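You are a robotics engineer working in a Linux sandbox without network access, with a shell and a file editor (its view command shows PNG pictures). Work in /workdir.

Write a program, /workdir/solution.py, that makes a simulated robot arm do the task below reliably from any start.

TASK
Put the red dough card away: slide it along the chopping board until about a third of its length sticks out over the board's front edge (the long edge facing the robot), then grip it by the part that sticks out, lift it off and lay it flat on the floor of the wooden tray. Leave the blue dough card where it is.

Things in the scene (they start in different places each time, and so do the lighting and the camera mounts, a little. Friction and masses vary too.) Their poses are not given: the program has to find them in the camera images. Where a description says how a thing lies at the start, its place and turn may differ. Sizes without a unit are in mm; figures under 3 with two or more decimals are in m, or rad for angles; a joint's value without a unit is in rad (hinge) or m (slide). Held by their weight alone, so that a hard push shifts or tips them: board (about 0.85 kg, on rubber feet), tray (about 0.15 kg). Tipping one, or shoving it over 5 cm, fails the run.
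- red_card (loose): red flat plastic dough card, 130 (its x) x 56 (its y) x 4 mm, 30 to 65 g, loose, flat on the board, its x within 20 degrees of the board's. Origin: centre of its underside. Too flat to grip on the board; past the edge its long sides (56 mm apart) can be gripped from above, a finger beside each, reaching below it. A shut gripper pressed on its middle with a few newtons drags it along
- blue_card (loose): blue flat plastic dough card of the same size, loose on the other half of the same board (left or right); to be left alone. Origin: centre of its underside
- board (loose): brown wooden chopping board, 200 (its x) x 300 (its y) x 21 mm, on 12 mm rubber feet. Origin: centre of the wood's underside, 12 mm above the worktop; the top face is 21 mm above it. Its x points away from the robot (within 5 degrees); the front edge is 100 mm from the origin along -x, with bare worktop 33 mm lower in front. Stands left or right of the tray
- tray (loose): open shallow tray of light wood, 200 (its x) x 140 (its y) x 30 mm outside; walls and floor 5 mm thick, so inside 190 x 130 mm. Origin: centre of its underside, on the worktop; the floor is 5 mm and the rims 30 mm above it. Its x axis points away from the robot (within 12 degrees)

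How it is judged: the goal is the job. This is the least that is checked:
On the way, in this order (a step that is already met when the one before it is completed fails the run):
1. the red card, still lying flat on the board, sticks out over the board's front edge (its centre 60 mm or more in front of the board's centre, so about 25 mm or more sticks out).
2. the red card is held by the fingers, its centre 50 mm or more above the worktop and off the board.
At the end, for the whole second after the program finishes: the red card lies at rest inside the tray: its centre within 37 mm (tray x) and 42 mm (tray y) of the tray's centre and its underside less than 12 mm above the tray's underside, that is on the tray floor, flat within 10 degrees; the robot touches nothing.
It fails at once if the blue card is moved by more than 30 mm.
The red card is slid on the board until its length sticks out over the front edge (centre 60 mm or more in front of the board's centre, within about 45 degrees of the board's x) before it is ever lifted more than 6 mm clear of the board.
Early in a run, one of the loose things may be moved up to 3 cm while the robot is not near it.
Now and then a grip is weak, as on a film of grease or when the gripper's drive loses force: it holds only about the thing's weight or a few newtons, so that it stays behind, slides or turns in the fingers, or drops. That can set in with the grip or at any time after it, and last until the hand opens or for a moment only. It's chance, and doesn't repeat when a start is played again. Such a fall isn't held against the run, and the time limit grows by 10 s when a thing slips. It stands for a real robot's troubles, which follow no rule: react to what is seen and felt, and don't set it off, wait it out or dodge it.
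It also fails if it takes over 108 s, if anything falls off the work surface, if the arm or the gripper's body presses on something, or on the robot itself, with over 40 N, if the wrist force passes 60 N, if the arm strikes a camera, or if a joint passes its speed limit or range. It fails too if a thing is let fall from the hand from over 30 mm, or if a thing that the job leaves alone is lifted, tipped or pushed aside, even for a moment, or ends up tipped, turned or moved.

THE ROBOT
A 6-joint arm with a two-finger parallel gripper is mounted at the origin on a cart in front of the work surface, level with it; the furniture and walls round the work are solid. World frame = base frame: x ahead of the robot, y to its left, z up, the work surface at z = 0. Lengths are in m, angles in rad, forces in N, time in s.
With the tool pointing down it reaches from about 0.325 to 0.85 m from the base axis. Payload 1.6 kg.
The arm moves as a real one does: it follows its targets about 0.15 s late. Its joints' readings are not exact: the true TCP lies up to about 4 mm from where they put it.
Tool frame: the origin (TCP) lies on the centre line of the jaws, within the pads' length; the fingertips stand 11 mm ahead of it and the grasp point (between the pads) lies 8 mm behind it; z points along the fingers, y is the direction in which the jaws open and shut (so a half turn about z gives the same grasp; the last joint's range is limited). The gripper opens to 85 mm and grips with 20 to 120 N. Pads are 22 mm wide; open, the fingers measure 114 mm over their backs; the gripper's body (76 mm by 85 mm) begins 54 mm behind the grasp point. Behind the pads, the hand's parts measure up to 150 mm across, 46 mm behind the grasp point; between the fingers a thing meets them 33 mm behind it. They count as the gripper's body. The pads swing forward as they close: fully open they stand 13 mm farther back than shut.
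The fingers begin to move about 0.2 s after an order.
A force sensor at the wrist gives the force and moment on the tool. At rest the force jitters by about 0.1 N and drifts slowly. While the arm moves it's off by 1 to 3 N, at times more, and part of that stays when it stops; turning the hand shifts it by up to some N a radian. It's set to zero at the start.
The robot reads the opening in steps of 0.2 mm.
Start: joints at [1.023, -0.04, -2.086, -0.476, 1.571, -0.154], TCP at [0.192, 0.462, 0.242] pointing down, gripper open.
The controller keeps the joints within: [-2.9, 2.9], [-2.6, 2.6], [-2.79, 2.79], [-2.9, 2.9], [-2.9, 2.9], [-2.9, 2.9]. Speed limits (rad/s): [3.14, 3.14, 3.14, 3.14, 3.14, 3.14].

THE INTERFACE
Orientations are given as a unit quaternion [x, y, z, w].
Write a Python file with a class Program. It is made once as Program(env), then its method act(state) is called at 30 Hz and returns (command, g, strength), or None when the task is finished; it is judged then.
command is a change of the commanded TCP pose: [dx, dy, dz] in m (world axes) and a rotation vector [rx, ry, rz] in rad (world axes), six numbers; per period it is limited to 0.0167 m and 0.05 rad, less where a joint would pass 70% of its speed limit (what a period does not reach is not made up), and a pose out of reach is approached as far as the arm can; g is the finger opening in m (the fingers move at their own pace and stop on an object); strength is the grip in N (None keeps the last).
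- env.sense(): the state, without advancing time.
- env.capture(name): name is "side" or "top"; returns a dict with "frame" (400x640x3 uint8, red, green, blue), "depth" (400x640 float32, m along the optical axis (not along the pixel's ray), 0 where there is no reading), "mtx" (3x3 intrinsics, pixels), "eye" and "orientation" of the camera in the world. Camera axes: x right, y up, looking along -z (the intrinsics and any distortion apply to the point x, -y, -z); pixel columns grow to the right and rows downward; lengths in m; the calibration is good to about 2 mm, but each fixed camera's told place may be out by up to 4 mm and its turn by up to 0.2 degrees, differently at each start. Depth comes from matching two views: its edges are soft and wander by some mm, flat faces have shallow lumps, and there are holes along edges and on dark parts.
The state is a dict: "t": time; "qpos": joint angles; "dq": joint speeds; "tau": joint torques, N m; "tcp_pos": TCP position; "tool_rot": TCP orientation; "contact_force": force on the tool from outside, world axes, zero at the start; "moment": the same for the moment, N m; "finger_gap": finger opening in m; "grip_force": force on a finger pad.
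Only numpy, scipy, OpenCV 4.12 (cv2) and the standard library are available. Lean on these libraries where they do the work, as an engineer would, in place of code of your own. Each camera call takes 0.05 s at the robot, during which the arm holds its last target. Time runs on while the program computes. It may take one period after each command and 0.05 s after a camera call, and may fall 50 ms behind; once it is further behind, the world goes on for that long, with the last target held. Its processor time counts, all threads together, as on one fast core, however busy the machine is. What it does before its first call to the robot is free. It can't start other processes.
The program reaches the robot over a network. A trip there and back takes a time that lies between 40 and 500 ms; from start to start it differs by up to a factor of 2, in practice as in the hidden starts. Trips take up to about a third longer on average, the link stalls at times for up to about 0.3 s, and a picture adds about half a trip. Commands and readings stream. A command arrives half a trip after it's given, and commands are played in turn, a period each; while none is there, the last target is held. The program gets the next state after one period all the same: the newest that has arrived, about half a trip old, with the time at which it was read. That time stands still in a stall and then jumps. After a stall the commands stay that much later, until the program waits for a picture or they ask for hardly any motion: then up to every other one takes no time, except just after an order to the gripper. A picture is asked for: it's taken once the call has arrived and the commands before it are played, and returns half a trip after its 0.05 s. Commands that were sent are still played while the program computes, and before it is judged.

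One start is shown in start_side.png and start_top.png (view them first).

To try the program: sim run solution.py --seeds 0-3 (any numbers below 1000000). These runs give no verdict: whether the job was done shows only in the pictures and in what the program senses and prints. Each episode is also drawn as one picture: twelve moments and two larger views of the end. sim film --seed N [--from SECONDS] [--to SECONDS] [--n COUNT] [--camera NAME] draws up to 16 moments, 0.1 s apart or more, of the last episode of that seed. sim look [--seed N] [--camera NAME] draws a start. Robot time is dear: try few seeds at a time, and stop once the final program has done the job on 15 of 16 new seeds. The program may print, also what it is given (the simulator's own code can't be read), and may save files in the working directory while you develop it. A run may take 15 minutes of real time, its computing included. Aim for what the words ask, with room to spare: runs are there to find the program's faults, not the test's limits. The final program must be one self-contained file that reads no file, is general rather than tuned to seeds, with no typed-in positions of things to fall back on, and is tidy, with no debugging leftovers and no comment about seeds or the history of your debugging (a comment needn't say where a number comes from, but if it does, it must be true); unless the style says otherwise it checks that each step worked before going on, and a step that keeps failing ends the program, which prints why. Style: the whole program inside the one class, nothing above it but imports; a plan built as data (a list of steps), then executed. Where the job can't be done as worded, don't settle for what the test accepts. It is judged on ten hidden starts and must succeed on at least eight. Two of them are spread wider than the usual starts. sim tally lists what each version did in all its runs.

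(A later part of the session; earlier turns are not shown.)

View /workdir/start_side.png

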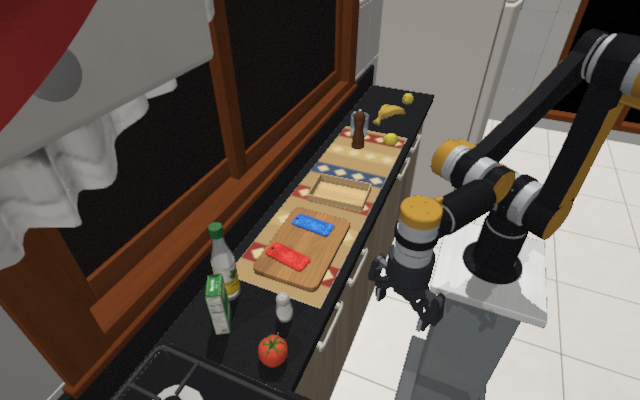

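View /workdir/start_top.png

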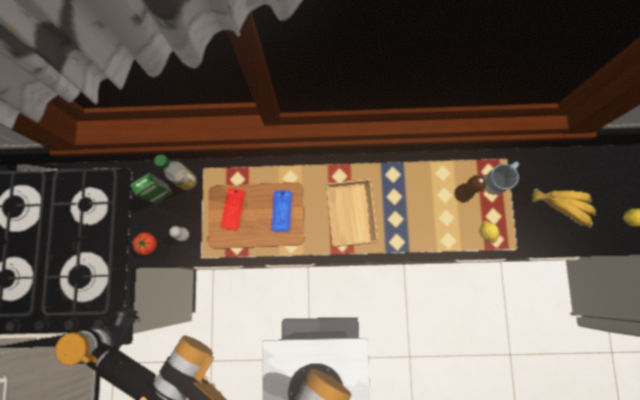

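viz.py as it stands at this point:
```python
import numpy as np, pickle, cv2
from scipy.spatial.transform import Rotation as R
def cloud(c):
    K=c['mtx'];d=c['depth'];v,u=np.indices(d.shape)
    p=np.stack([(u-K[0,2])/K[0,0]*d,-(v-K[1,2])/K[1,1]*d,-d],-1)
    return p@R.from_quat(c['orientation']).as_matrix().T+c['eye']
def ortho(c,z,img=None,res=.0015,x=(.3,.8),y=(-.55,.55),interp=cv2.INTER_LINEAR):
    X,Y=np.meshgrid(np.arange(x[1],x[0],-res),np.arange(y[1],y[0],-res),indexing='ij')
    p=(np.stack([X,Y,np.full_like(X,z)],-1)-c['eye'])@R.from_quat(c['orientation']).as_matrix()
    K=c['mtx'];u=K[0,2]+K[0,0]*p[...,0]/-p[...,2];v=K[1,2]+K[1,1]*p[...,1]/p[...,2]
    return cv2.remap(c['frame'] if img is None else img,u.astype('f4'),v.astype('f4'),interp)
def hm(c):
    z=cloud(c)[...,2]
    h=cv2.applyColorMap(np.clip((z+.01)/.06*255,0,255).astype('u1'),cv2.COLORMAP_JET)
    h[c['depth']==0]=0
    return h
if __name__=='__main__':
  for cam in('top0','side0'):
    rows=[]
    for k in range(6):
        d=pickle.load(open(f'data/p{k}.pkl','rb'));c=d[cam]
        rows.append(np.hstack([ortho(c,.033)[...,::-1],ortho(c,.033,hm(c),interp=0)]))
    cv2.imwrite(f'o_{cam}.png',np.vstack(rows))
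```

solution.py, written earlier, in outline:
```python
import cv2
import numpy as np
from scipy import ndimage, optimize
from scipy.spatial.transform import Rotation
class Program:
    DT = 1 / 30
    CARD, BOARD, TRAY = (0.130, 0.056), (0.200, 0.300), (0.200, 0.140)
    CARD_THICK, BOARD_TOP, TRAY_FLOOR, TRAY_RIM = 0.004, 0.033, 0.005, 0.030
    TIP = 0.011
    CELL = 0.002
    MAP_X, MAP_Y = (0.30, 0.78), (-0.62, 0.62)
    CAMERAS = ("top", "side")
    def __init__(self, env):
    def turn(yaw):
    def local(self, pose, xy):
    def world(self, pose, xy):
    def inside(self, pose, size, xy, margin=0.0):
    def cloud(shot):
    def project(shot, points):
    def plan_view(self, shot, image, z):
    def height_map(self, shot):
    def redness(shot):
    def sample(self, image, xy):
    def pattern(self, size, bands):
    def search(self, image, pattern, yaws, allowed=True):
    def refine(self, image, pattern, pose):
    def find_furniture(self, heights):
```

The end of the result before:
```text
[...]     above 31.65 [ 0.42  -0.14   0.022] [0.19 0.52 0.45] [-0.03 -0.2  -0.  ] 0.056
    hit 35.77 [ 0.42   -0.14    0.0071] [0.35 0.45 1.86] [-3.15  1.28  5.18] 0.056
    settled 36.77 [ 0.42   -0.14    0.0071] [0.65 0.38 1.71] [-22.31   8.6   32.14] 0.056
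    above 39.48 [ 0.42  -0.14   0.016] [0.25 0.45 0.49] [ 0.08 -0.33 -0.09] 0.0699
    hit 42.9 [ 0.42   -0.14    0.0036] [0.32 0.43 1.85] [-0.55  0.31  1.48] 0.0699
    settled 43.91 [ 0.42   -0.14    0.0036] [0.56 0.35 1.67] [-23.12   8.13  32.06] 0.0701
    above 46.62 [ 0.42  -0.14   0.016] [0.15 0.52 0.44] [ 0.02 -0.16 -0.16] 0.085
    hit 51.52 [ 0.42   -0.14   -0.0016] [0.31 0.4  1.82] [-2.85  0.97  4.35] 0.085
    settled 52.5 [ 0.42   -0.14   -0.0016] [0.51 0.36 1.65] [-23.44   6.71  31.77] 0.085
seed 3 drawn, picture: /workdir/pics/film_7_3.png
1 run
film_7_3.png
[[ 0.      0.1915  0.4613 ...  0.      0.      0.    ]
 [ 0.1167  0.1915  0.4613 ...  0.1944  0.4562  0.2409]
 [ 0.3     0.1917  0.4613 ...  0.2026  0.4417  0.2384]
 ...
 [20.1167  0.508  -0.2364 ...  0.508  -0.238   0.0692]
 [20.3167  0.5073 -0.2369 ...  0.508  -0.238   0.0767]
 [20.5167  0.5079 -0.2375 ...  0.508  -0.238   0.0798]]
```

```bash
cd /workdir; python3 -c "
import numpy as np
np.set_printoptions(precision=2,suppress=True,linewidth=200,threshold=100000)
L=np.load('data/log.npy');L[:,1:4]*=1e3;L[:,9:]*=1e3;L=L[:,[0,1,2,3,4,5,6,9,10,11]]
print(L[(L[:,0]>8.1)&(L[:,0]<10.9)][::2]);print(L[(L[:,0]>14.6)&(L[:,0]<20.2)][::3]);print(L[(L[:,0]>27.5)&(L[:,0]<29.5)])"
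```

View /workdir/pics/film_7_3.png

```text
[[   8.11  586.3  -237.58   58.36    0.11   -0.46    0.02  586.   -238.     56.4 ]
 [   8.18  586.3  -237.57   58.12    0.05   -0.49   -0.32  586.   -238.     56.16]
 [   8.25  586.3  -237.57   57.85    0.01   -0.31   -0.35  586.   -238.     55.92]
 [   8.32  586.3  -237.57   57.61   -0.07   -0.61   -0.23  586.   -238.     55.68]
 [   8.38  586.3  -237.58   57.4    -0.04   -0.48   -0.24  586.   -238.     55.44]
 [   8.44  586.31 -237.57   57.17    0.1    -0.34   -0.18  586.   -238.     55.2 ]
 [   8.51  586.3  -237.58   56.92    0.01   -0.61   -0.32  586.   -238.     54.96]
 [   8.57  586.29 -237.58   56.68    0.13   -0.46   -0.33  586.   -238.     54.72]
 [   8.65  586.3  -237.57   56.41    0.07   -0.3    -0.2   586.   -238.     54.48]
 [   8.7   586.3  -237.57   56.24   -0.04   -0.31   -0.33  586.   -238.     54.24]
 [   8.78  586.3  -237.57   55.93   -0.09   -0.16   -0.2   586.   -238.     54.  ]
 [   8.84  586.31 -237.57   55.73   -0.17   -0.21   -0.35  586.   -238.     53.76]
 [   8.92  586.3  -237.58   55.45   -0.05   -0.31   -0.29  586.   -238.     53.52]
 [   8.98  586.3  -237.57   55.21    0.26   -0.4    -0.29  586.   -238.     53.28]
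 [   9.05  586.3  -237.57   54.97   -0.03   -0.07   -0.43  586.   -238.     53.04]
 [   9.12  586.3  -237.58   54.74    0.17   -0.34   -0.37  586.   -238.     52.8 ]
 [   9.17  586.3  -237.57   54.55    0.04   -0.26   -0.15  586.   -238.     52.56]
 [   9.24  586.31 -237.57   54.29   -0.15   -0.36   -0.21  586.   -238.     52.32]
 [   9.3   586.3  -237.57   54.07   -0.17   -0.29   -0.02  586.   -238.     52.08]
 [   9.38  586.3  -237.57   53.78   -0.16   -0.36   -0.35  586.   -238.     51.84]
 [   9.43  586.3  -237.57   53.59   -0.23   -0.24   -0.2   586.   -238.     51.6 ]
 [   9.51  586.3  -237.57   53.32    0.05   -0.33   -0.14  586.   -238.     51.36]
 [   9.57  586.3  -237.57   53.08   -0.01   -0.37   -0.06  586.   -238.     51.12]
 [   9.65  586.3  -237.58   52.82   -0.05   -0.44   -0.32  586.   -238.     50.88]
 [   9.72  586.3  -237.57   52.57    0.03   -0.37   -0.07  586.   -238.     50.64]
 [   9.78  586.3  -237.57   52.36   -0.06   -0.36   -0.02  586.   -238.     50.4 ]
 [   9.85  586.3  -237.57   52.09    0.05   -0.35   -0.12  586.   -238.     50.16]
 [   9.9   586.3  -237.58   51.92   -0.03   -0.43   -0.01  586.   -238.     49.92]
 [   9.98  586.3  -237.57   51.61   -0.01   -0.55   -0.15  586.   -238.     49.68]
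 [  10.05  586.3  -237.57   51.37   -0.03   -0.24   -0.22  586.   -238.     49.44]
 [  10.12  586.33 -237.59   51.2    -1.72    0.44    1.85  586.   -238.     49.2 ]
 [  10.18  586.4  -237.62   51.18   -3.02    1.04    4.09  586.   -238.     49.2 ]
 [  10.25  586.49 -237.67   51.14   -5.49    1.83    6.9   586.   -238.     49.2 ]
 [  10.31  586.58 -237.71   51.12   -6.14    2.      8.43  586.   -238.     49.2 ]
 [  10.38  586.69 -237.75   51.1    -7.44    2.61   10.37  586.   -238.     49.2 ]
 [  10.45  586.8  -237.79   51.1    -7.11    2.47   10.83  586.   -238.     49.2 ]
 [  10.52  586.81 -237.81   51.07   -8.77    3.05   12.28  586.   -238.     49.2 ]
 [  10.58  586.82 -237.81   51.07   -8.94    3.26   12.51  586.   -238.     49.2 ]
 [  10.64  586.83 -237.81   51.08   -9.4     3.32   12.55  586.   -238.     49.2 ]
 [  10.71  586.82 -237.81   51.07   -9.4     3.4    12.81  586.   -238.     49.2 ]
 [  10.77  586.82 -237.81   51.07   -9.33    3.4    12.7   586.   -238.     49.2 ]
 [  10.84  586.82 -237.81   51.07   -9.31    3.45   12.51  586.   -238.     49.2 ]]
[[  14.62  586.82 -237.8    51.07   -8.65    3.26   13.11  586.   -238.     50.4 ]
 [  14.71  586.82 -237.8    51.07   -8.8     3.22   13.    586.   -238.     50.4 ]
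 [  14.8   586.82 -237.8    51.07   -8.73    3.2    13.11  586.   -238.     50.1 ]
 [  14.92  586.82 -237.8    51.06   -8.84    3.06   13.03  586.   -238.     49.8 ]
 [  15.02  586.82 -237.8    51.06   -8.84    3.12   13.04  586.   -238.     49.8 ]
 [  15.12  586.82 -237.8    51.07   -8.77    3.15   13.05  586.   -238.     49.8 ]
 [  15.22  586.82 -237.8    51.06   -8.79    3.14   13.09  586.   -238.     49.8 ]
 [  15.32  586.82 -237.81   51.07   -8.79    3.24   13.    586.   -238.     49.8 ]
 [  15.4   586.82 -237.8    51.06   -8.89    3.15   13.07  586.   -238.     49.8 ]
 [  15.52  586.82 -237.81   51.07   -8.76    3.2    13.12  586.   -238.     49.8 ]
 [  15.61  586.82 -237.8    51.07   -8.87    3.31   13.06  586.   -238.     49.8 ]
 [  15.72  586.81 -237.8    51.06   -8.76    3.08   13.03  586.   -238.     49.8 ]
 [  15.81  586.82 -237.8    51.06   -8.8     3.17   13.1   585.75 -238.     49.8 ]
 [  15.9   586.82 -237.8    51.07   -8.97    3.23   13.07  585.01 -238.     49.8 ]
 [  16.01  586.82 -237.8    51.07   -8.61    3.29   13.08  583.82 -238.     49.8 ]
 [  16.11  586.8  -237.8    51.06   -7.51    2.53   13.44  582.21 -238.     49.8 ]
 [  16.2   586.74 -237.77   51.06   -4.11    1.45   13.04  580.22 -238.     49.8 ]
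 [  16.32  586.43 -237.61   51.14    4.12   -2.61    6.52  577.89 -238.     49.8 ]
 [  16.41  585.41 -237.33   51.14    4.04   -2.49    6.65  575.24 -238.     49.8 ]
 [  16.52  583.73 -236.69   51.13    4.29   -2.17    6.51  572.32 -238.     49.8 ]
 [  16.62  581.76 -236.11   51.12    4.83   -0.82    6.83  569.15 -238.     49.8 ]
 [  16.72  579.31 -235.92   51.11    5.13   -0.98    6.94  565.78 -238.     49.8 ]
 [  16.81  576.76 -235.84   51.09    4.82   -0.49    6.38  562.23 -238.     49.8 ]
 [  16.91  573.73 -235.81   51.09    4.89    0.1     6.85  558.54 -238.     49.8 ]
 [  17.    570.75 -235.78   51.07    5.08   -0.37    6.84  554.75 -238.     49.8 ]
 [  17.1   567.31 -235.78   51.06    5.12   -0.12    6.89  550.89 -238.     49.8 ]
 [  17.22  563.08 -235.79   51.05    5.17   -0.25    6.88  547.   -238.     49.8 ]
 [  17.3   559.96 -235.8    51.04    5.05   -0.5     6.44  543.11 -238.     49.8 ]
 [  17.42  555.49 -235.81   51.02    4.83   -0.59    6.53  539.25 -238.     49.8 ]
 [  17.51  551.93 -235.83   51.      4.98   -0.47    6.14  535.46 -238.     49.8 ]
 [  17.62  547.71 -235.85   50.99    4.8    -0.12    6.75  531.77 -238.     49.8 ]
 [  17.7   544.47 -235.86   50.98    5.36   -0.02    6.76  528.22 -238.     49.8 ]
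 [  17.81  540.33 -235.88   50.96    4.72   -0.03    6.68  524.85 -238.     49.8 ]
 [  17.92  536.28 -235.9    50.95    4.78   -0.14    6.44  521.68 -238.     49.8 ]
 [  17.99  533.56 -235.91   50.94    4.98   -0.25    6.35  518.76 -238.     49.8 ]
 [  18.11  529.51 -235.93   50.92    4.46   -0.67    6.25  516.11 -238.     49.8 ]
 [  18.22  525.97 -235.95   50.9     5.15   -0.69    6.61  513.78 -238.     49.8 ]
 [  18.31  523.2  -235.95   50.89    4.95   -0.07    6.63  511.79 -238.     49.8 ]
 [  18.42  520.2  -235.97   50.89    4.38   -0.37    6.35  510.18 -238.     49.8 ]
 [  18.52  517.74 -235.99   50.88    4.99   -0.61    6.6   508.99 -238.     49.8 ]
 [  18.62  515.62 -235.99   50.87    4.92   -0.04    6.28  508.25 -238.     49.8 ]
 [  18.72  513.87 -235.99   50.86    4.46   -0.19    6.23  508.   -238.     49.8 ]
 [  18.81  512.62 -236.     50.86    4.65   -0.18    6.12  508.   -238.     49.8 ]
 [  18.91  511.68 -236.     50.85    4.84   -0.21    6.34  508.   -238.     49.8 ]
 [  19.02  511.17 -236.01   50.85    4.58   -0.19    6.25  508.   -238.     49.8 ]
 [  19.12  511.03 -236.01   50.85    4.59   -0.27    6.19  508.   -238.     49.8 ]
 [  19.21  510.99 -236.01   50.85    4.73   -0.32    6.19  508.   -238.     49.8 ]
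 [  19.32  510.98 -236.01   50.85    4.73   -0.45    6.3   508.   -238.     49.8 ]
 [  19.41  510.98 -236.     50.85    4.68   -0.38    6.18  508.   -238.     49.8 ]
 [  19.51  510.98 -236.     50.85    4.76   -0.54    6.18  508.   -238.     49.8 ]
 [  19.61  510.98 -236.01   50.85    4.6    -0.42    6.23  508.   -238.     50.64]
 [  19.72  510.98 -236.01   50.85    4.89   -0.34    6.21  508.   -238.     52.92]
 [  19.81  510.96 -236.     50.85    4.33   -0.48    5.8   508.   -238.     56.28]
 [  19.92  510.3  -235.9    50.9     1.99   -0.79    2.72  508.   -238.     60.36]
 [  20.01  508.62 -235.8    51.19   -0.2    -0.     -0.58  508.   -238.     64.8 ]
 [  20.12  508.   -236.39   54.39   -0.07   -0.77   -0.77  508.   -238.     69.24]]
[[  27.51  420.29 -139.57   14.75   -0.02   -0.27   -0.29  420.   -140.     13.  ]
 [  27.53  420.3  -139.57   14.67   -0.15   -0.46   -0.32  420.   -140.     12.88]
 [  27.58  420.3  -139.57   14.49    0.08   -0.46   -0.56  420.   -140.     12.76]
 [  27.61  420.3  -139.57   14.4     0.25   -0.4    -0.31  420.   -140.     12.64]
 [  27.64  420.3  -139.57   14.28   -0.11   -0.4    -0.31  420.   -140.     12.52]
 [  27.68  420.3  -139.57   14.16   -0.1    -0.49   -0.28  420.   -140.     12.4 ]
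 [  27.71  420.3  -139.57   14.04    0.07   -0.65   -0.34  420.   -140.     12.28]
 [  27.75  420.29 -139.57   13.89   -0.11   -0.57   -0.31  420.   -140.     12.16]
 [  27.78  420.29 -139.57   13.76   -0.01   -0.52   -0.37  420.   -140.     12.04]
 [  27.82  420.29 -139.57   13.64   -0.02   -0.6    -0.09  420.   -140.     11.92]
 [  27.84  420.29 -139.57   13.56   -0.02   -0.49   -0.33  420.   -140.     11.8 ]
 [  27.88  420.3  -139.57   13.41    0.04   -0.51   -0.16  420.   -140.     11.68]
 [  27.91  420.29 -139.57   13.31    0.08   -0.58   -0.2   420.   -140.     11.56]
 [  27.94  420.31 -139.58   13.21   -0.68   -0.24    1.41  420.   -140.     11.44]
 [  27.98  420.33 -139.6    13.18   -3.89    1.21    5.75  420.   -140.     11.44]
 [  28.02  420.34 -139.62   13.15   -7.49    3.23   10.88  420.   -140.     11.44]
 [  28.05  420.36 -139.64   13.14  -10.45    4.92   14.42  420.   -140.     11.44]
 [  28.08  420.37 -139.66   13.12  -12.85    6.26   17.76  420.   -140.     11.44]
 [  28.12  420.39 -139.67   13.1   -15.5     7.53   21.11  420.   -140.     11.44]
 [  28.13  420.4  -139.67   13.09  -16.64    8.35   22.71  420.   -140.     11.44]
 [  28.18  420.42 -139.69   13.07  -19.53    9.97   27.16  420.   -140.     11.44]
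 [  28.21  420.42 -139.7    13.06  -20.4    10.22   28.7   420.   -140.     11.44]
 [  28.25  420.43 -139.7    13.06  -21.15   10.64   30.14  420.   -140.     11.44]
 [  28.27  420.43 -139.7    13.06  -21.62   10.87   30.69  420.   -140.     11.44]
 [  28.32  420.43 -139.7    13.05  -21.7    11.06   31.02  420.   -140.     11.44]
 [  28.35  420.43 -139.69   13.05  -21.77   11.14   31.34  420.   -140.     11.44]
 [  28.38  420.43 -139.69   13.05  -21.93   11.14   31.34  420.   -140.     11.44]
 [  28.42  420.43 -139.69   13.05  -21.95   11.28   31.47  420.   -140.     11.44]
 [  28.45  420.43 -139.69   13.05  -22.     11.26   31.43  420.   -140.     11.44]
 [  28.48  420.43 -139.69   13.05  -22.     11.25   31.59  420.   -140.     11.44]
 [  28.51  420.43 -139.69   13.05  -22.     11.39   31.6   420.   -140.     11.44]
 [  28.54  420.43 -139.7    13.05  -21.89   11.2    31.49  420.   -140.     11.44]
 [  28.58  420.42 -139.69   13.05  -22.03   11.26   31.49  420.   -140.     11.44]
 [  28.61  420.42 -139.69   13.05  -21.93   11.27   31.51  420.   -140.     11.44]
 [  28.65  420.43 -139.69   13.05  -22.1    11.19   31.38  420.   -140.     11.44]
 [  28.67  420.43 -139.69   13.05  -22.09   11.21   31.57  420.   -140.     11.44]
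 [  28.71  420.43 -139.7    13.05  -22.09   11.33   31.58  420.   -140.     11.44]
 [  28.75  420.43 -139.69   13.05  -21.92   11.28   31.53  420.   -140.     11.44]
 [  28.78  420.43 -139.7    13.05  -22.02   11.34   31.6   420.   -140.     11.44]
 [  28.82  420.42 -139.69   13.05  -22.07   11.36   31.51  420.   -140.     11.44]
 [  28.85  420.43 -139.7    13.05  -22.03   11.17   31.66  420.   -140.     11.44]
 [  28.88  420.43 -139.69   13.05  -21.99   11.14   31.49  420.   -140.     11.44]
 [  28.92  420.43 -139.7    13.05  -22.16   11.09   31.46  420.   -140.     11.44]
 [  28.94  420.43 -139.7    13.05  -21.87   11.18   31.36  420.   -140.     11.44]
 [  28.98  420.43 -139.69   13.05  -22.11   11.27   31.53  420.   -140.     11.63]
 [  29.02  420.43 -139.7    13.05  -22.05   11.32   31.5   420.   -140.     12.17]
 [  29.05  420.43 -139.7    13.05  -22.1    11.37   31.44  420.   -140.     13.  ]
 [  29.08  420.43 -139.69   13.05  -21.95   11.24   31.58  420.   -140.     14.07]
 [  29.12  420.43 -139.69   13.05  -21.89   11.27   31.47  420.   -140.     15.33]
 [  29.13  420.43 -139.69   13.05  -22.05   11.31   31.6   420.   -140.     16.72]
 [  29.18  420.42 -139.69   13.04  -21.98   11.14   31.47  420.   -140.     18.19]
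 [  29.22  420.43 -139.69   13.05  -21.97   11.24   31.58  420.   -140.     19.69]
 [  29.25  420.43 -139.69   13.05  -22.     11.43   31.51  420.   -140.     21.16]
 [  29.27  420.43 -139.69   13.05  -21.73   11.04   31.23  420.   -140.     22.55]
 [  29.32  420.38 -139.63   13.13  -13.05    6.63   17.74  420.   -140.     23.81]
 [  29.35  420.3  -139.55   13.24    0.21   -0.57    0.24  420.   -140.     24.88]
 [  29.36  420.25 -139.54   13.29    0.32   -0.63   -0.24  420.   -140.     25.71]
 [  29.42  420.05 -139.58   14.32    0.34   -0.35   -0.06  420.   -140.     26.25]
 [  29.45  420.06 -139.71   15.4     0.33   -0.16   -0.14  420.   -140.     26.44]
 [  29.48  420.13 -139.89   16.72    0.15   -0.02   -0.31  420.   -140.     26.43]]
```

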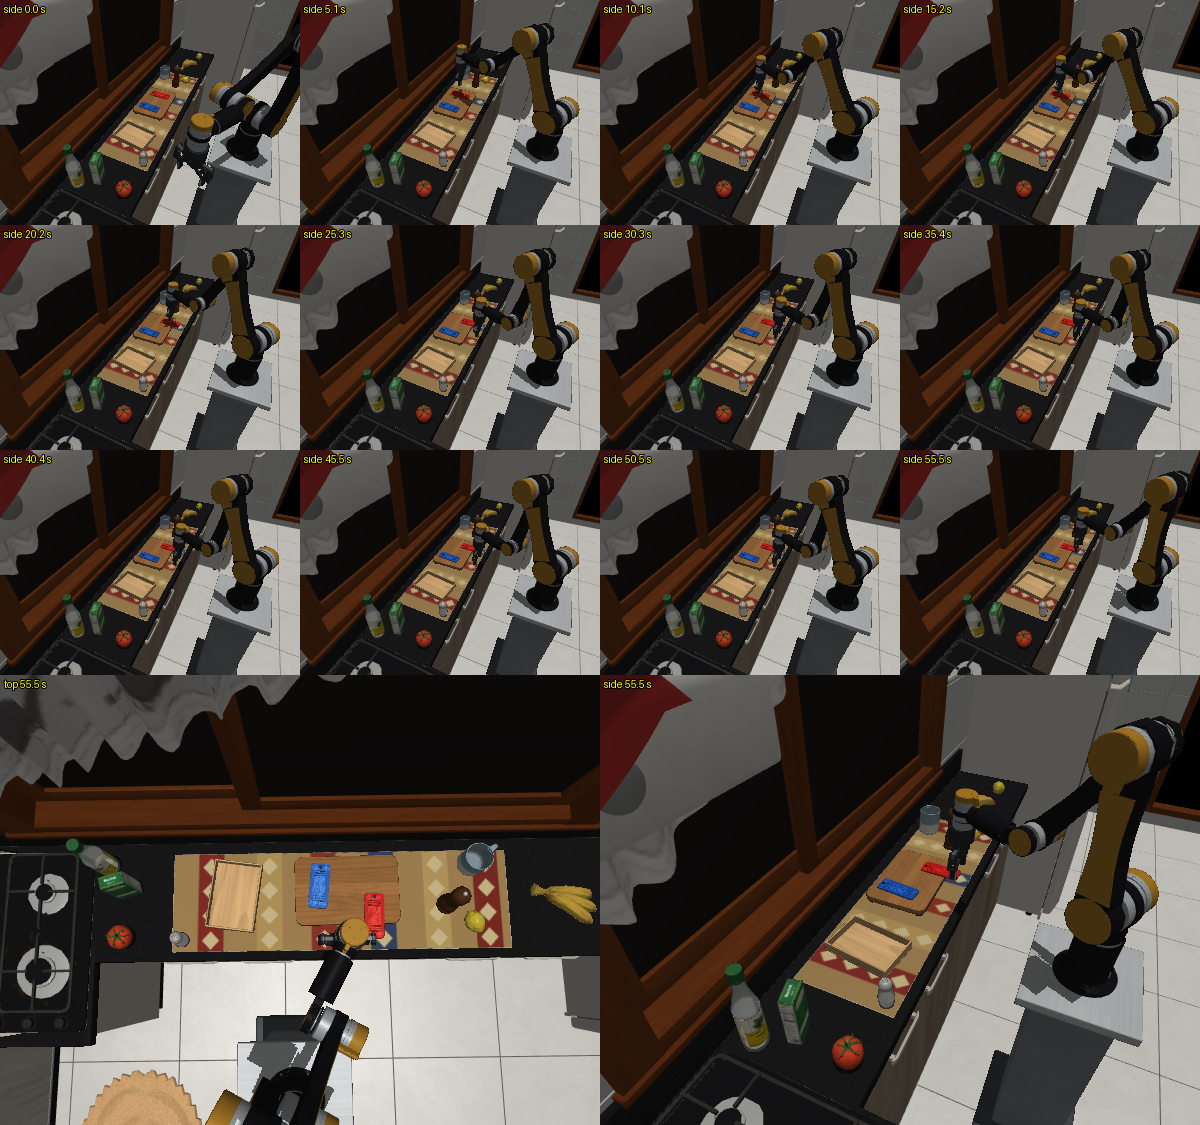

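```bash
cd /workdir; cat > solution.py <<'E'
import cv2
import numpy as np
from scipy import ndimage, optimize
from scipy.spatial.transform import Rotation


class Program:
    """Slides the red card over the board's front edge, grips it there and lays it in the tray.

    The plan is a list of steps. A step is a generator that yields one robot command per period and
    raises RuntimeError when its check fails; the plan then resumes at that step's fallback.
    Level poses are (x, y, yaw). The card's pose is (centre of its top face, Rotation).
    """

    DT = 1 / 30
    TRIES = 4

    # The things
    CARD, BOARD, TRAY = (0.130, 0.056), (0.200, 0.300), (0.200, 0.140)
    CARD_THICK, BOARD_TOP, TRAY_FLOOR, TRAY_RIM, TRAY_WALL = 0.004, 0.033, 0.005, 0.030, 0.005

    # The hand
    DOWN = Rotation.from_euler("x", np.pi)
    TIP_AHEAD = ([0.0, 0.056, 0.070, 0.085], [0.011, 0.0068, 0.0033, -0.002])  # opening -> tips ahead of the TCP
    PAD_WIDTH, FINGER_THICK = 0.022, 0.0145
    OPEN, RELEASE, STRENGTH = 0.085, 0.070, 60.0

    # The job
    OVERHANG = 0.044      # a third of the card's length
    PRESS = 5.0           # force on the card while it is dragged
    PRESS_BEHIND = 0.010  # the press stays this far behind the card's centre, so it cannot tip the card
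    BITE = 0.008          # how far the fingertips reach below the card
    TRAVEL_Z = 0.20       # clears the things that stand on the worktop
    CARRY_Z = 0.165       # a card that swings down in the fingers still clears the blue card and the tray
    PARKS = ((0.19, 0.46), (0.17, -0.40))  # both cameras see the whole work area past the arm

    # The plan-view maps
    CAMERAS = ("top", "side")
    CELL, MAP_X, MAP_Y = 0.003, (0.30, 0.78), (-0.60, 0.60)

    def __init__(self, env):
        self.env = env
        self.grid = np.stack(np.meshgrid(np.arange(*self.MAP_X, self.CELL),
                                         np.arange(*self.MAP_Y, self.CELL), indexing="ij"), -1)
        self.state = self.pos = self.rot = None  # the latest reading and the commanded pose
        self.opening = self.OPEN
        self.camera_shift = None
        self.board = self.tray = self.card = self.background = None
        self.z_error = 0.0  # the height the arm reports minus the true height
        self.grasp = None   # where the card lay in the tool frame when it was gripped
        self.plan = [
            # name, action, the step to resume at when it fails
            ("survey", self.survey, "survey"),
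            ("slide", self.slide, "survey"),
            ("check overhang", self.check_overhang, "slide"),
            ("grip", self.grip, "survey"),
            ("lift", self.lift, "survey"),
            ("carry", self.carry, "survey"),
            ("lay down", self.lay_down, "survey"),
            ("check tray", self.check_tray, "slide"),
        ]
        self.commands = self.execute()

    def act(self, state):
        self.state = state
        return next(self.commands, None)

    def execute(self):
        self.pos, self.rot = np.array(self.state["tcp_pos"]), Rotation.from_quat(self.state["tool_rot"])
        names = [name for name, _, _ in self.plan]
        failures = dict.fromkeys(names, 0)
        index = 0
        while index < len(self.plan):
            name, action, fallback = self.plan[index]
            try:
                yield from action()
                index += 1
            except RuntimeError as fault:
                failures[name] += 1
                print(f"{self.state['t']:.1f} s: step '{name}' failed: {fault}")
                yield from self.withdraw()
                if failures[name] == self.TRIES:
                    print(f"Giving up: step '{name}' failed {self.TRIES} times.")
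                    return
                index = names.index(fallback)
            if index and self.card_in_tray():
                break
        print(f"{self.state['t']:.1f} s: the red card lies flat in the tray.")

    # ------------------------------------------------------------------ steps

    def survey(self):
        """Move out of the cameras' way and find the board, the tray and the red card."""
        park = np.array(min(self.PARKS, key=lambda xy: np.linalg.norm(self.pos[:2] - xy)))
        if np.linalg.norm(self.pos[:2] - park) > 0.02:
            yield from self.travel([*park, self.TRAVEL_Z], self.DOWN)
        shots = [self.capture(name) for name in self.CAMERAS]
        if self.camera_shift is None:
            self.align_cameras(shots)
        heights = [self.height_map(shot) for shot in shots]
        self.board = self.find_board(heights)
        self.tray = self.find_tray(heights, shots[0])
        self.card = self.find_card(heights, shots)
        self.background = shots[1]["red"]
        yield from self.wait(0.1)

    def slide(self):
        """Press on the card with shut fingers and drag it, squaring it up, over the front edge."""
        if not self.card_on_board() or self.ready_to_grip():
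            return
        card = self.level_pose(*self.card)
        start = self.world(card, [self.PRESS_BEHIND, 0])
        across = self.local(self.board, card)[1]
        across = np.copysign(np.clip(abs(across), 0.06, 0.10), across)
        along = (self.CARD[0] - self.BOARD[0]) / 2 - self.OVERHANG + self.PRESS_BEHIND
        goal = self.world(self.board, [along, across])
        top = self.BOARD_TOP + self.CARD_THICK + self.tip(0)

        self.opening = 0.0
        yield from self.travel([*start, top + 0.07], self.pointing_down(card[2]))
        seen, _ = self.fit_card([self.capture("side")], *self.card, level=True)
        if np.linalg.norm(seen[0] - self.card[0]) > 0.007:
            raise RuntimeError("the card has been moved")
        yield from self.move([*start, top + self.z_error + 0.007])
        touched = yield from self.feel_down(0.014, lead=0.0012)
        if touched is None:
            raise RuntimeError("no card under the fingertips")
        self.z_error = touched - top
        yield from self.drag(goal, self.board[2], touched)
        yield from self.move(self.pos + [0, 0, 0.02], settle=False)
        self.opening = self.OPEN

    def check_overhang(self):
        if self.slid:
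            yield from self.survey()
        if self.card_on_board() and not self.ready_to_grip():
            raise RuntimeError(f"the card sticks out {self.overhang() * 1000:.0f} mm, with no room for the fingers")

    def grip(self):
        """Straddle the card where there is room below it and close the fingers on its long sides."""
        centre, rot = self.card
        station = self.grip_station()
        if station is None:
            raise RuntimeError("no room for the fingers beside the card")
        tool = rot * self.DOWN
        up = rot.apply([0, 0, 1])
        underside = centre + rot.apply([station, 0, -self.CARD_THICK]) + [0, 0, self.z_error]
        closed = underside + up * (self.tip(self.CARD[1]) - self.BITE)

        self.opening = self.OPEN
        yield from self.travel(underside + up * (self.tip(self.OPEN) + 0.009), tool)
        if (yield from self.feel_down(0.012, lead=0.002)) is not None:
            raise RuntimeError("a finger landed on something")
        yield from self.move(closed)
        yield from self.set_fingers(0.0)
        self.grasp = station
        self.check_grip()

    def lift(self):
        """Raise the card a little and look that it came along; if not, put it back."""
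        start = self.pos.copy()
        yield from self.move(start + [0, 0, 0.035], speed=0.08)
        try:
            self.check_grip()
            if abs(self.droop()) > np.radians(8):
                raise RuntimeError("the card has turned in the fingers")
        except RuntimeError:
            if self.holding():
                yield from self.move(start, speed=0.05)
            raise

    def carry(self):
        yield from self.move([*self.pos[:2], self.CARRY_Z], settle=False)
        yield from self.move([*self.world(self.tray, [self.grasp, 0]), self.CARRY_Z],
                             self.pointing_down(self.tray[2]), speed=0.25)
        self.check_grip()

    def lay_down(self):
        droop = self.droop()
        floor = self.TRAY_FLOOR + self.z_error + self.tip(self.CARD[1])
        yield from self.move([*self.pos[:2], floor + 0.005], speed=0.12)
        touched = yield from self.feel_down(0.010, lead=0.0007)
        if touched is None:
            raise RuntimeError("no tray floor under the fingertips")
        yield from self.move([*self.pos[:2], touched + 0.001], settle=False)
        yield from self.set_fingers(self.RELEASE)
        self.grasp = None
        yield from self.move(self.pos + [0, 0, 0.04], speed=0.1, settle=False)

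    def check_tray(self):
        yield from self.survey()
        if not self.card_in_tray():
            raise RuntimeError("the card does not lie flat in the tray")

    def withdraw(self):
        """After a fault: let go and back away upward."""
        if self.grasp is not None:
            yield from self.set_fingers(self.RELEASE)
            self.grasp = None
        if self.pos[2] < 0.1:
            yield from self.move([*self.pos[:2], 0.1], speed=0.1, settle=False)

    # ----------------------------------------------------------------- checks

    slid = True

    def card_tilt(self):
        return np.arccos(np.clip(self.card[1].apply([0, 0, 1])[2], -1, 1))

    def card_on_board(self):
        return (self.inside(self.board, self.BOARD, self.card[0]) and self.card_tilt() < np.radians(6)
                and self.card[0][2] > self.BOARD_TOP - 0.006)

    def card_in_tray(self):
        return (self.inside(self.tray, (0.074, 0.084), self.card[0]) and self.card_tilt() < np.radians(7)
                and self.card[0][2] < self.TRAY_FLOOR + self.CARD_THICK + 0.008)

    def overhang(self):
        return (self.CARD[0] - self.BOARD[0]) / 2 - self.local(self.board, self.card[0])[0]

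    def ready_to_grip(self):
        return self.overhang() > self.OVERHANG - 0.008 and self.grip_station() is not None

    def holding(self):
        return abs(self.state["finger_gap"] - self.CARD[1]) < 0.005

    def check_grip(self):
        if not self.holding():
            raise RuntimeError(f"the card is not in the fingers (opening {self.state['finger_gap'] * 1000:.0f} mm)")

    def ground(self, xy, margin):
        """Height of the worktop, board or tray at xy, with their outlines grown by a margin."""
        height = np.where(self.inside(self.tray, self.TRAY, xy, margin), self.TRAY_RIM, 0.0)
        height = np.where(self.inside(self.tray, self.TRAY, xy, -self.TRAY_WALL - margin), self.TRAY_FLOOR, height)
        return np.where(self.inside(self.board, self.BOARD, xy, margin), self.BOARD_TOP, height)

    def grip_station(self):
        """The place along the card, nearest its centre, where the open fingers can reach below it."""
        centre, rot = self.card
        stations = sorted(np.arange(-0.056, 0.057, 0.002), key=abs)
        sides = np.linspace(self.CARD[1] / 2, self.OPEN / 2 + self.FINGER_THICK, 4)
        tips = np.array([[x, side * y, -self.CARD_THICK - self.BITE - 0.004]
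                         for x in np.linspace(-0.5, 0.5, 3) * self.PAD_WIDTH for y in sides for side in (-1, 1)])
        for margin in (0.010, 0.006):
            for station in stations:
                points = centre + rot.apply(tips + [station, 0, 0])
                if np.all(points[:, 2] > self.ground(points, margin)):
                    return station
        return None

    def droop(self):
        """How far the held card has swung down about the pads, by the side camera."""
        shot = self.capture("side")
        frame = self.rot * self.DOWN
        pivot = self.pos + frame.apply([0, 0, self.BITE + self.CARD_THICK - self.tip(self.CARD[1])]) - [0, 0, self.z_error]
        x, y = np.meshgrid(np.linspace(0.03, self.CARD[0] / 2 - self.grasp - 0.005, 16), np.linspace(-0.024, 0.024, 7))
        face = np.stack([x.ravel(), y.ravel(), np.zeros(x.size)], -1)
        angles = np.radians(np.arange(-20, 101, 2))
        seen = [self.sample_image(shot, shot["red"], pivot + (frame * Rotation.from_euler("y", a)).apply(face)).mean()
                for a in angles]
        return angles[np.argmax(seen)]

    # ----------------------------------------------------------------- motion

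    def tip(self, opening):
        return np.interp(opening, *self.TIP_AHEAD)

    def pointing_down(self, yaw):
        return Rotation.from_euler("z", yaw) * self.DOWN

    def command(self, pos, rot):
        """The command that takes the commanded pose to (pos, rot)."""
        change = np.concatenate([pos - self.pos, (rot * self.rot.inv()).as_rotvec()])
        self.pos, self.rot = np.array(pos), rot
        return change, self.opening, self.STRENGTH

    def wait(self, seconds):
        for _ in range(round(seconds / self.DT)):
            yield self.command(self.pos, self.rot)

    def wait_until(self, condition, timeout, periods=3):
        """Hold still until a condition is true of some fresh readings in a row; False on timeout."""
        end, last, count = self.state["t"] + timeout, self.state["t"], 0
        while count < periods and self.state["t"] < end:
            yield self.command(self.pos, self.rot)
            if self.state["t"] > last:
                last, count = self.state["t"], count + 1 if condition() else 0
        return count == periods

    def settle(self):
        def arrived():
            return np.linalg.norm(self.state["tcp_pos"] - self.pos) < 0.002 and np.abs(self.state["dq"]).max() < 0.006

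        if not (yield from self.wait_until(arrived, 2.5)):
            raise RuntimeError("the arm did not reach its target")

    def ramp(self, seconds):
        """Progress from 0 to 1, a value per period, starting and ending at rest; its peak rate is 1.5 / seconds."""
        u = np.linspace(0, 1, max(round(seconds / self.DT), 6) + 1)[1:]
        return u * u * (3 - 2 * u)

    def move(self, pos, rot=None, speed=0.2, settle=True, arc=False):
        """Move along a straight line, or on an arc about the base, at a peak speed."""
        start, start_rot, pos = self.pos, self.rot, np.array(pos)
        turn = np.zeros(3) if rot is None else (rot * start_rot.inv()).as_rotvec()
        swing = np.arctan2(pos[1], pos[0]) - np.arctan2(start[1], start[0]) if arc else 0.0
        unswung = Rotation.from_euler("z", -swing).apply(pos)
        length = np.hypot(np.linalg.norm(unswung - start), swing * max(np.hypot(*start[:2]), np.hypot(*pos[:2])))
        for s in self.ramp(max(1.5 * length / speed, 1.5 * np.linalg.norm(turn), 2 * np.sqrt(length))):
            point = Rotation.from_euler("z", s * swing).apply(start + s * (unswung - start))
            yield self.command(point, Rotation.from_rotvec(s * turn) * start_rot)
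        if settle:
            yield from self.settle()

    def travel(self, pos, rot):
        """Go up, over and down."""
        if self.pos[2] < self.TRAVEL_Z - 0.01:
            yield from self.move([*self.pos[:2], self.TRAVEL_Z], speed=0.3, settle=False)
        yield from self.move([*pos[:2], self.TRAVEL_Z], rot, speed=0.45, settle=False, arc=True)
        yield from self.move(pos, speed=0.25)

    def feel_down(self, distance, lead):
        """Creep down by at most a distance; the TCP height at which something was touched, or None.

        The target stays within `lead` of the reported position, which bounds the force however late
        the readings come."""
        slack = self.state["tcp_pos"][2] - self.pos[2]
        bottom = self.pos[2] - distance
        zero, end = self.state["contact_force"][2], self.state["t"] + 15
        while self.state["t"] < end:
            z = self.state["tcp_pos"][2] - slack
            if self.state["contact_force"][2] - zero > 2.5:
                return z
            if z < bottom + 0.0004:
                return None
            zero += 0.02 * (self.state["contact_force"][2] - zero)
            target = min(self.pos[2], max(self.pos[2] - lead / 10, z - lead, bottom))
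            yield self.command([*self.pos[:2], target], self.rot)
        raise RuntimeError("the arm is stuck")

    def drag(self, goal, yaw, surface):
        """Drag the fingertips over a surface to goal, turning to yaw, while holding the pressing force."""
        stiffness = 8000.0
        start, start_rot = self.pos[:2], self.rot
        turn = (self.pointing_down(yaw) * start_rot.inv()).as_rotvec()
        z, last = surface - self.PRESS / stiffness, self.state["t"]
        for s in self.ramp(max(1.5 * np.linalg.norm(goal - start) / 0.045, 1.5)):
            if self.state["t"] > last and np.linalg.norm(self.state["tcp_pos"][:2] - start) > 0.002:
                error = np.clip(self.state["contact_force"][2] - self.PRESS, -5, 5)
                z = np.clip(z + error / stiffness * self.DT, surface - 0.003, surface + 0.002)
            last = self.state["t"]
            yield self.command([*(start + s * (goal - start)), z], Rotation.from_rotvec(s * turn) * start_rot)
        yield from self.wait_until(lambda: np.abs(self.state["dq"]).max() < 0.006, 1.5)
        yield from self.move([*(2 * goal - self.state["tcp_pos"][:2]), z], settle=False)
        yield from self.wait(0.2)

    def set_fingers(self, opening):
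        """Order an opening and wait until the fingers have moved and stopped."""
        self.opening = opening
        gaps = [self.state["finger_gap"]]

        def stopped():
            gaps.append(self.state["finger_gap"])
            return abs(gaps[-1] - gaps[0]) > 0.003 and abs(gaps[-1] - gaps[-2]) < 0.0003

        yield from self.wait_until(stopped, 2.5, periods=5)

    # --------------------------------------------------------------- geometry

    @staticmethod
    def turn(yaw):
        return np.array([[np.cos(yaw), -np.sin(yaw)], [np.sin(yaw), np.cos(yaw)]])

    def local(self, pose, xy):
        """World points in the frame of a level pose."""
        return (np.asarray(xy)[..., :2] - pose[:2]) @ self.turn(pose[2])

    def world(self, pose, xy):
        """Points of a level pose's frame in the world."""
        return pose[:2] + np.asarray(xy) @ self.turn(pose[2]).T

    def inside(self, pose, size, xy, margin=0.0):
        return np.all(np.abs(self.local(pose, xy)) < np.array(size) / 2 + margin, axis=-1)

    @staticmethod
    def level_pose(centre, rot):
        axis = rot.apply([1, 0, 0])
        return np.array([*centre[:2], np.arctan2(axis[1], axis[0])])

    # ----------------------------------------------------------------- vision

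    def capture(self, name):
        """A camera's picture, with its rotation matrix and a redness image (1 on the red card) added."""
        shot = dict(self.env.capture(name))
        shot["axes"] = Rotation.from_quat(shot["orientation"]).as_matrix()
        if self.camera_shift is not None:
            shot["eye"] = shot["eye"] + self.camera_shift[name]
        r, g, b = cv2.split(shot["frame"].astype(np.float32))
        shot["red"] = (np.maximum(r - g - np.abs(g - b), 0) / (0.5 * r + 35)) ** 2
        return shot

    @staticmethod
    def project(shot, points):
        """Pixel (column, row) of world points."""
        p, k = (points - shot["eye"]) @ shot["axes"], shot["mtx"]
        return np.stack([k[0, 2] - k[0, 0] * p[..., 0] / p[..., 2], k[1, 2] + k[1, 1] * p[..., 1] / p[..., 2]], -1)

    def sample_image(self, shot, image, points):
        return ndimage.map_coordinates(image, self.project(shot, points).T[::-1], order=1)

    def plan_view(self, shot, image, z):
        """An image resampled onto the map's cells in the level plane at height z."""
        pixels = self.project(shot, np.dstack([self.grid, np.full(self.grid.shape[:2], z)]))
        return cv2.remap(image.astype(np.float32), pixels.astype(np.float32), None, cv2.INTER_LINEAR)

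    def height_map(self, shot):
        """Height above the worktop, as seen in the plane of the board's top; NaN where unknown."""
        k, depth = shot["mtx"], np.where(shot["depth"] > 0, shot["depth"], np.nan)
        v, u = np.ogrid[:depth.shape[0], :depth.shape[1]]
        rise = shot["axes"][2, 0] * (u - k[0, 2]) / k[0, 0] + shot["axes"][2, 1] * (k[1, 2] - v) / k[1, 1] - shot["axes"][2, 2]
        height = self.plan_view(shot, shot["eye"][2] + rise * depth, self.BOARD_TOP)
        return height - np.median(height[np.abs(height) < 0.02])

    @staticmethod
    def pattern(size, bands, pitch):
        """Points and weights of a rectangular pattern. A band (from, to, weight) is given by its
        distance outside the outline; the pattern's response is the weighted sum of the bands' means."""
        half = np.array(size) / 2
        counts = np.rint(2 * (half + max(band[1] for band in bands)) / pitch).astype(int)
        points = np.stack(np.meshgrid(*[(np.arange(n) - (n - 1) / 2) * pitch for n in counts]), -1).reshape(-1, 2)
        distance = np.max(np.abs(points) - half, axis=1)
        weights = np.zeros(len(points))
        for near, far, weight in bands:
            band = (distance >= near) & (distance < far)
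            weights[band] = weight / band.sum()
        return points[weights != 0], weights[weights != 0]

    def search(self, image, size, bands, degrees, allowed=True):
        """The level pose, among the allowed cells and the given yaws, at which a pattern responds most."""
        points, weights = self.pattern(size, bands, 0.002)
        best, pose = -np.inf, None
        for yaw in np.radians(degrees):
            cells = np.rint(points @ self.turn(yaw).T / self.CELL).astype(int)
            half = np.abs(cells).max(axis=0)
            kernel = np.zeros(2 * half + 1, np.float32)
            np.add.at(kernel, tuple((cells + half).T), weights)
            response = np.where(allowed, cv2.filter2D(image, -1, kernel, borderType=cv2.BORDER_CONSTANT), -1e3)
            cell = np.unravel_index(np.argmax(response), response.shape)
            if response[cell] > best:
                best, pose = response[cell], np.append(self.grid[cell], yaw)
        return pose

    @staticmethod
    def maximise(response, steps):
        """The offsets, of about the size of `steps`, at which a response peaks, and the peak."""
        n = len(steps)
        fit = optimize.minimize(lambda p: -response(p * steps), np.zeros(n), method="Nelder-Mead",
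                                options={"initial_simplex": np.vstack([np.zeros(n), np.eye(n)]),
                                         "xatol": 0.05, "fatol": np.inf, "maxfev": 50 * n})
        return fit.x * steps, -fit.fun

    def refine(self, image, size, bands, pose):
        """The level pose near a given one at which a pattern responds most, and that response."""
        points, weights = self.pattern(size, bands, 0.002)

        def response(offset):
            cells = (self.world(pose + offset, points) - self.grid[0, 0]) / self.CELL
            return weights @ ndimage.map_coordinates(image, cells.T, order=1)

        offset, peak = self.maximise(response, np.array([0.004, 0.004, 0.04]))
        return pose + offset, peak

    def find_board(self, heights):
        """The board is a slab of known size and height."""
        slab = np.mean([np.where(h < 0.06, np.clip(h / self.BOARD_TOP, 0, 1), 0.3) for h in heights], axis=0)
        pose = self.search(slab, self.BOARD, [(-1, 0, 1), (0, 0.02, -1)], range(-12, 13, 6))
        pose, contrast = self.refine(slab, self.BOARD, [(-0.014, 0, 1), (0, 0.014, -1)], pose)
        if contrast < 0.25:
            raise RuntimeError("the board is not to be seen")
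        return pose

    def find_tray(self, heights, top):
        """The tray is a thin raised rim round a light, low floor."""
        rim = np.mean([np.where(h < 0.045, np.clip(h / self.TRAY_RIM, -0.1, 0.8), 0.1) for h in heights], axis=0)
        rim[self.inside(self.board, self.BOARD, self.grid, 0.01)] = 0.1
        light = self.plan_view(top, top["frame"][..., 0], self.TRAY_FLOOR) > 80
        floor = ndimage.uniform_filter((light & ~(heights[0] > 0.045)).astype(float), np.rint(np.array([0.15, 0.10]) / self.CELL).astype(int))
        allowed = (floor > 0.9) & ~self.inside(self.board, self.BOARD, self.grid, 0.055)
        bands = [(-0.030, -0.014, -0.5), (-0.008, 0.002, 1), (0.008, 0.020, -0.5)]
        pose, contrast = self.refine(rim, self.TRAY, bands, self.search(rim, self.TRAY, bands, range(-24, 25, 6), allowed))
        if contrast < 0.07:
            raise RuntimeError("the tray is not to be seen")
        return pose

    def fit_card(self, shots, centre, rot, level=False):
        """The card pose near a given one whose outline best fits the pictures' red, and the contrast along it."""
        points, weights = self.pattern(self.CARD, [(-0.008, 0, 1), (0, 0.008, -1)], 0.004)
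        points = np.column_stack([points, np.zeros(len(points))])

        def pose(offset):
            x, y, yaw, z, roll, pitch = np.append(offset, np.zeros(6 - len(offset)))
            return centre + [x, y, z], rot * Rotation.from_rotvec([roll, pitch, yaw])

        def response(offset):
            at, turned = pose(offset)
            outline = at + points @ turned.as_matrix().T
            return np.mean([weights @ self.sample_image(shot, shot["red"], outline) for shot in shots])

        offset, contrast = self.maximise(response, np.array([0.005, 0.005, 0.08, 0.008, 0.15, 0.15][:3 if level else 6]))
        return pose(offset), contrast

    def spot_card(self, shot, z, allowed):
        """A rough level pose of the card, taken to lie at height z."""
        pose = self.search(self.plan_view(shot, shot["red"], z), self.CARD, [(-1, 0, 1), (0, 0.010, -1)],
                           range(-90, 90, 10), allowed)
        return np.array([*pose[:2], z]), Rotation.from_euler("z", pose[2])

    def align_cameras(self, shots):
        """Each camera's told place is a little out: shift both to agree on the card on the board."""
        on_board = self.inside(self.find_board([self.height_map(shots[0])]), self.BOARD, self.grid)
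        rough = self.spot_card(shots[0], self.BOARD_TOP + self.CARD_THICK, on_board)
        centres = [self.fit_card([shot], *rough, level=True)[0][0] for shot in shots]
        if np.linalg.norm(centres[0] - centres[1]) > 0.022:
            raise RuntimeError("the cameras disagree about the card")
        self.camera_shift = {name: np.mean(centres, axis=0) - centre for name, centre in zip(self.CAMERAS, centres)}
        for name, shot in zip(self.CAMERAS, shots):
            shot["eye"] = shot["eye"] + self.camera_shift[name]

    def find_card(self, heights, shots):
        """The card's pose wherever it lies, from its outline in both cameras."""
        low = ndimage.uniform_filter((heights[0] > 0.052).astype(float), 11) < 0.3
        centre, rot = self.spot_card(shots[0], self.BOARD_TOP / 2, low)
        eye = shots[0]["eye"]
        fits = []
        for z in (self.BOARD_TOP + self.CARD_THICK, self.TRAY_FLOOR + self.CARD_THICK):
            fits.append(self.fit_card(shots, eye + (centre - eye) * (z - eye[2]) / (centre[2] - eye[2]), rot, level=True))
        for pitch in (-0.3, 0.0, 0.3):
            fits.append(self.fit_card(shots, centre, rot * Rotation.from_euler("y", pitch)))
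        level, free = max(fits[:2], key=lambda fit: fit[1]), max(fits[2:], key=lambda fit: fit[1])
        pose, contrast = level if level[1] > 0.92 * free[1] else free
        if contrast < 0.2:
            raise RuntimeError("the red card is not to be seen")
        return pose
E
cat > t3.py <<'E'
from viz import *
from solution import Program
import time
np.set_printoptions(precision=4,suppress=True,linewidth=200)
class Env:
    def capture(s,n): return s.d[n+s.i]
class D(Program):
    def maximise(s,r,st):
        o=Program.maximise(r,st); s.sc.append(round(o[1],2)); return o
for k in range(6):
    e=Env();e.d=pickle.load(open(f'data/p{k}.pkl','rb'))
    P=D(e);P.pos=np.array([.19,.46,.24]);P.rot=P.DOWN
    for e.i in '012':
        t=time.process_time();P.sc=[]
        list(P.survey())
        print(k,P.board,P.tray,P.card[0],P.card[1].as_euler('xyz'),np.array(P.sc),round(time.process_time()-t,2))
E
python3 t3.py
```

```text
0 [ 0.5828  0.1638 -0.0761] [ 0.5051 -0.2657 -0.135 ] [0.6044 0.2337 0.037 ] [ 0.     0.    -0.096] [0.6  0.72 0.91 0.56 0.21 0.82 0.41 0.83 0.83 0.83] 2.45
0 [ 0.5828  0.1634 -0.0686] [ 0.5036 -0.2677 -0.1715] [0.6043 0.2337 0.037 ] [ 0.      0.     -0.0961] [0.57 0.21 0.82 0.41 0.82 0.83 0.83] 0.71
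0 [ 0.5834  0.1634 -0.0704] [ 0.5041 -0.2653 -0.1495] [0.6044 0.2337 0.037 ] [ 0.      0.     -0.0963] [0.54 0.23 0.82 0.41 0.83 0.83 0.83] 0.84
1 [ 0.5764 -0.1584  0.0132] [ 0.5638  0.1707 -0.146 ] [ 0.5764 -0.2388  0.037 ] [ 0.      0.     -0.0236] [0.58 0.76 0.8  0.49 0.26 0.78 0.43 0.52 0.78 0.78] 2.7
1 [ 0.5775 -0.1603  0.0149] [ 0.5614  0.1697 -0.1359] [ 0.5764 -0.2389  0.037 ] [ 0.     0.    -0.025] [0.52 0.26 0.78 0.43 0.53 0.78 0.78] 0.78
1 [ 0.5762 -0.1571  0.0084] [ 0.562   0.1717 -0.134 ] [ 0.5763 -0.2387  0.037 ] [ 0.      0.     -0.0244] [0.5  0.25 0.78 0.43 0.53 0.78 0.78] 0.59
2 [ 0.5766 -0.3205  0.0528] [ 0.5836  0.0953 -0.0321] [ 0.5914 -0.254   0.037 ] [ 0.      0.     -0.0192] [0.55 0.81 0.73 0.53 0.26 0.77 0.45 0.54 0.78 0.78] 1.57
2 [ 0.5767 -0.3231  0.0579] [ 0.5828  0.0952 -0.0366] [ 0.5913 -0.254   0.037 ] [ 0.      0.     -0.0164] [0.52 0.25 0.78 0.45 0.54 0.78 0.78] 0.82
2 [ 0.5762 -0.322   0.0569] [ 0.5843  0.0941 -0.0406] [ 0.5913 -0.254   0.037 ] [ 0.      0.     -0.0184] [0.51 0.24 0.78 0.45 0.54 0.78 0.78] 0.63
3 [ 0.5094  0.1698 -0.0761] [ 0.5568 -0.1925  0.0912] [0.5288 0.0966 0.037 ] [0.     0.     0.1037] [0.56 0.79 0.87 0.56 0.23 0.83 0.48 0.84 0.84 0.84] 2.33
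3 [ 0.5097  0.1691 -0.0737] [ 0.555  -0.1928  0.0838] [0.529  0.0965 0.037 ] [0.     0.     0.1027] [0.57 0.2  0.83 0.48 0.84 0.84 0.84] 1.15
3 [ 0.5102  0.17   -0.0725] [ 0.5562 -0.1915  0.1054] [0.5289 0.0965 0.037 ] [0.     0.     0.1021] [0.56 0.21 0.83 0.48 0.84 0.84 0.84] 1.01
4 [ 0.6021  0.1234 -0.0524] [ 0.5891 -0.1733 -0.1313] [0.6292 0.2037 0.037 ] [ 0.      0.     -0.1028] [0.5  0.68 0.79 0.48 0.2  0.73 0.38 0.48 0.75 0.75] 2.27
4 [ 0.6021  0.1235 -0.053 ] [ 0.5901 -0.1732 -0.1351] [0.6293 0.2037 0.037 ] [ 0.      0.     -0.1025] [0.49 0.23 0.73 0.38 0.74 0.75 0.75] 0.82
4 [ 0.6018  0.1236 -0.0548] [ 0.5904 -0.1748 -0.1255] [0.6292 0.2037 0.037 ] [ 0.      0.     -0.1028] [0.5  0.25 0.73 0.38 0.75 0.75 0.75] 0.85
5 [ 0.5642 -0.2933 -0.0269] [ 0.5359  0.0991 -0.1697] [ 0.5881 -0.3673  0.037 ] [ 0.      0.     -0.0724] [0.54 0.7  0.75 0.52 0.28 0.73 0.4  0.48 0.74 0.74] 1.58
5 [ 0.5635 -0.2924 -0.0283] [ 0.5369  0.098  -0.1883] [ 0.5881 -0.3673  0.037 ] [ 0.      0.     -0.0724] [0.49 0.28 0.73 0.4  0.48 0.74 0.74] 0.97
5 [ 0.5642 -0.2929 -0.0285] [ 0.5371  0.0977 -0.1652] [ 0.5881 -0.3673  0.037 ] [ 0.      0.     -0.0733] [0.5  0.27 0.73 0.4  0.48 0.74 0.74] 0.73
```

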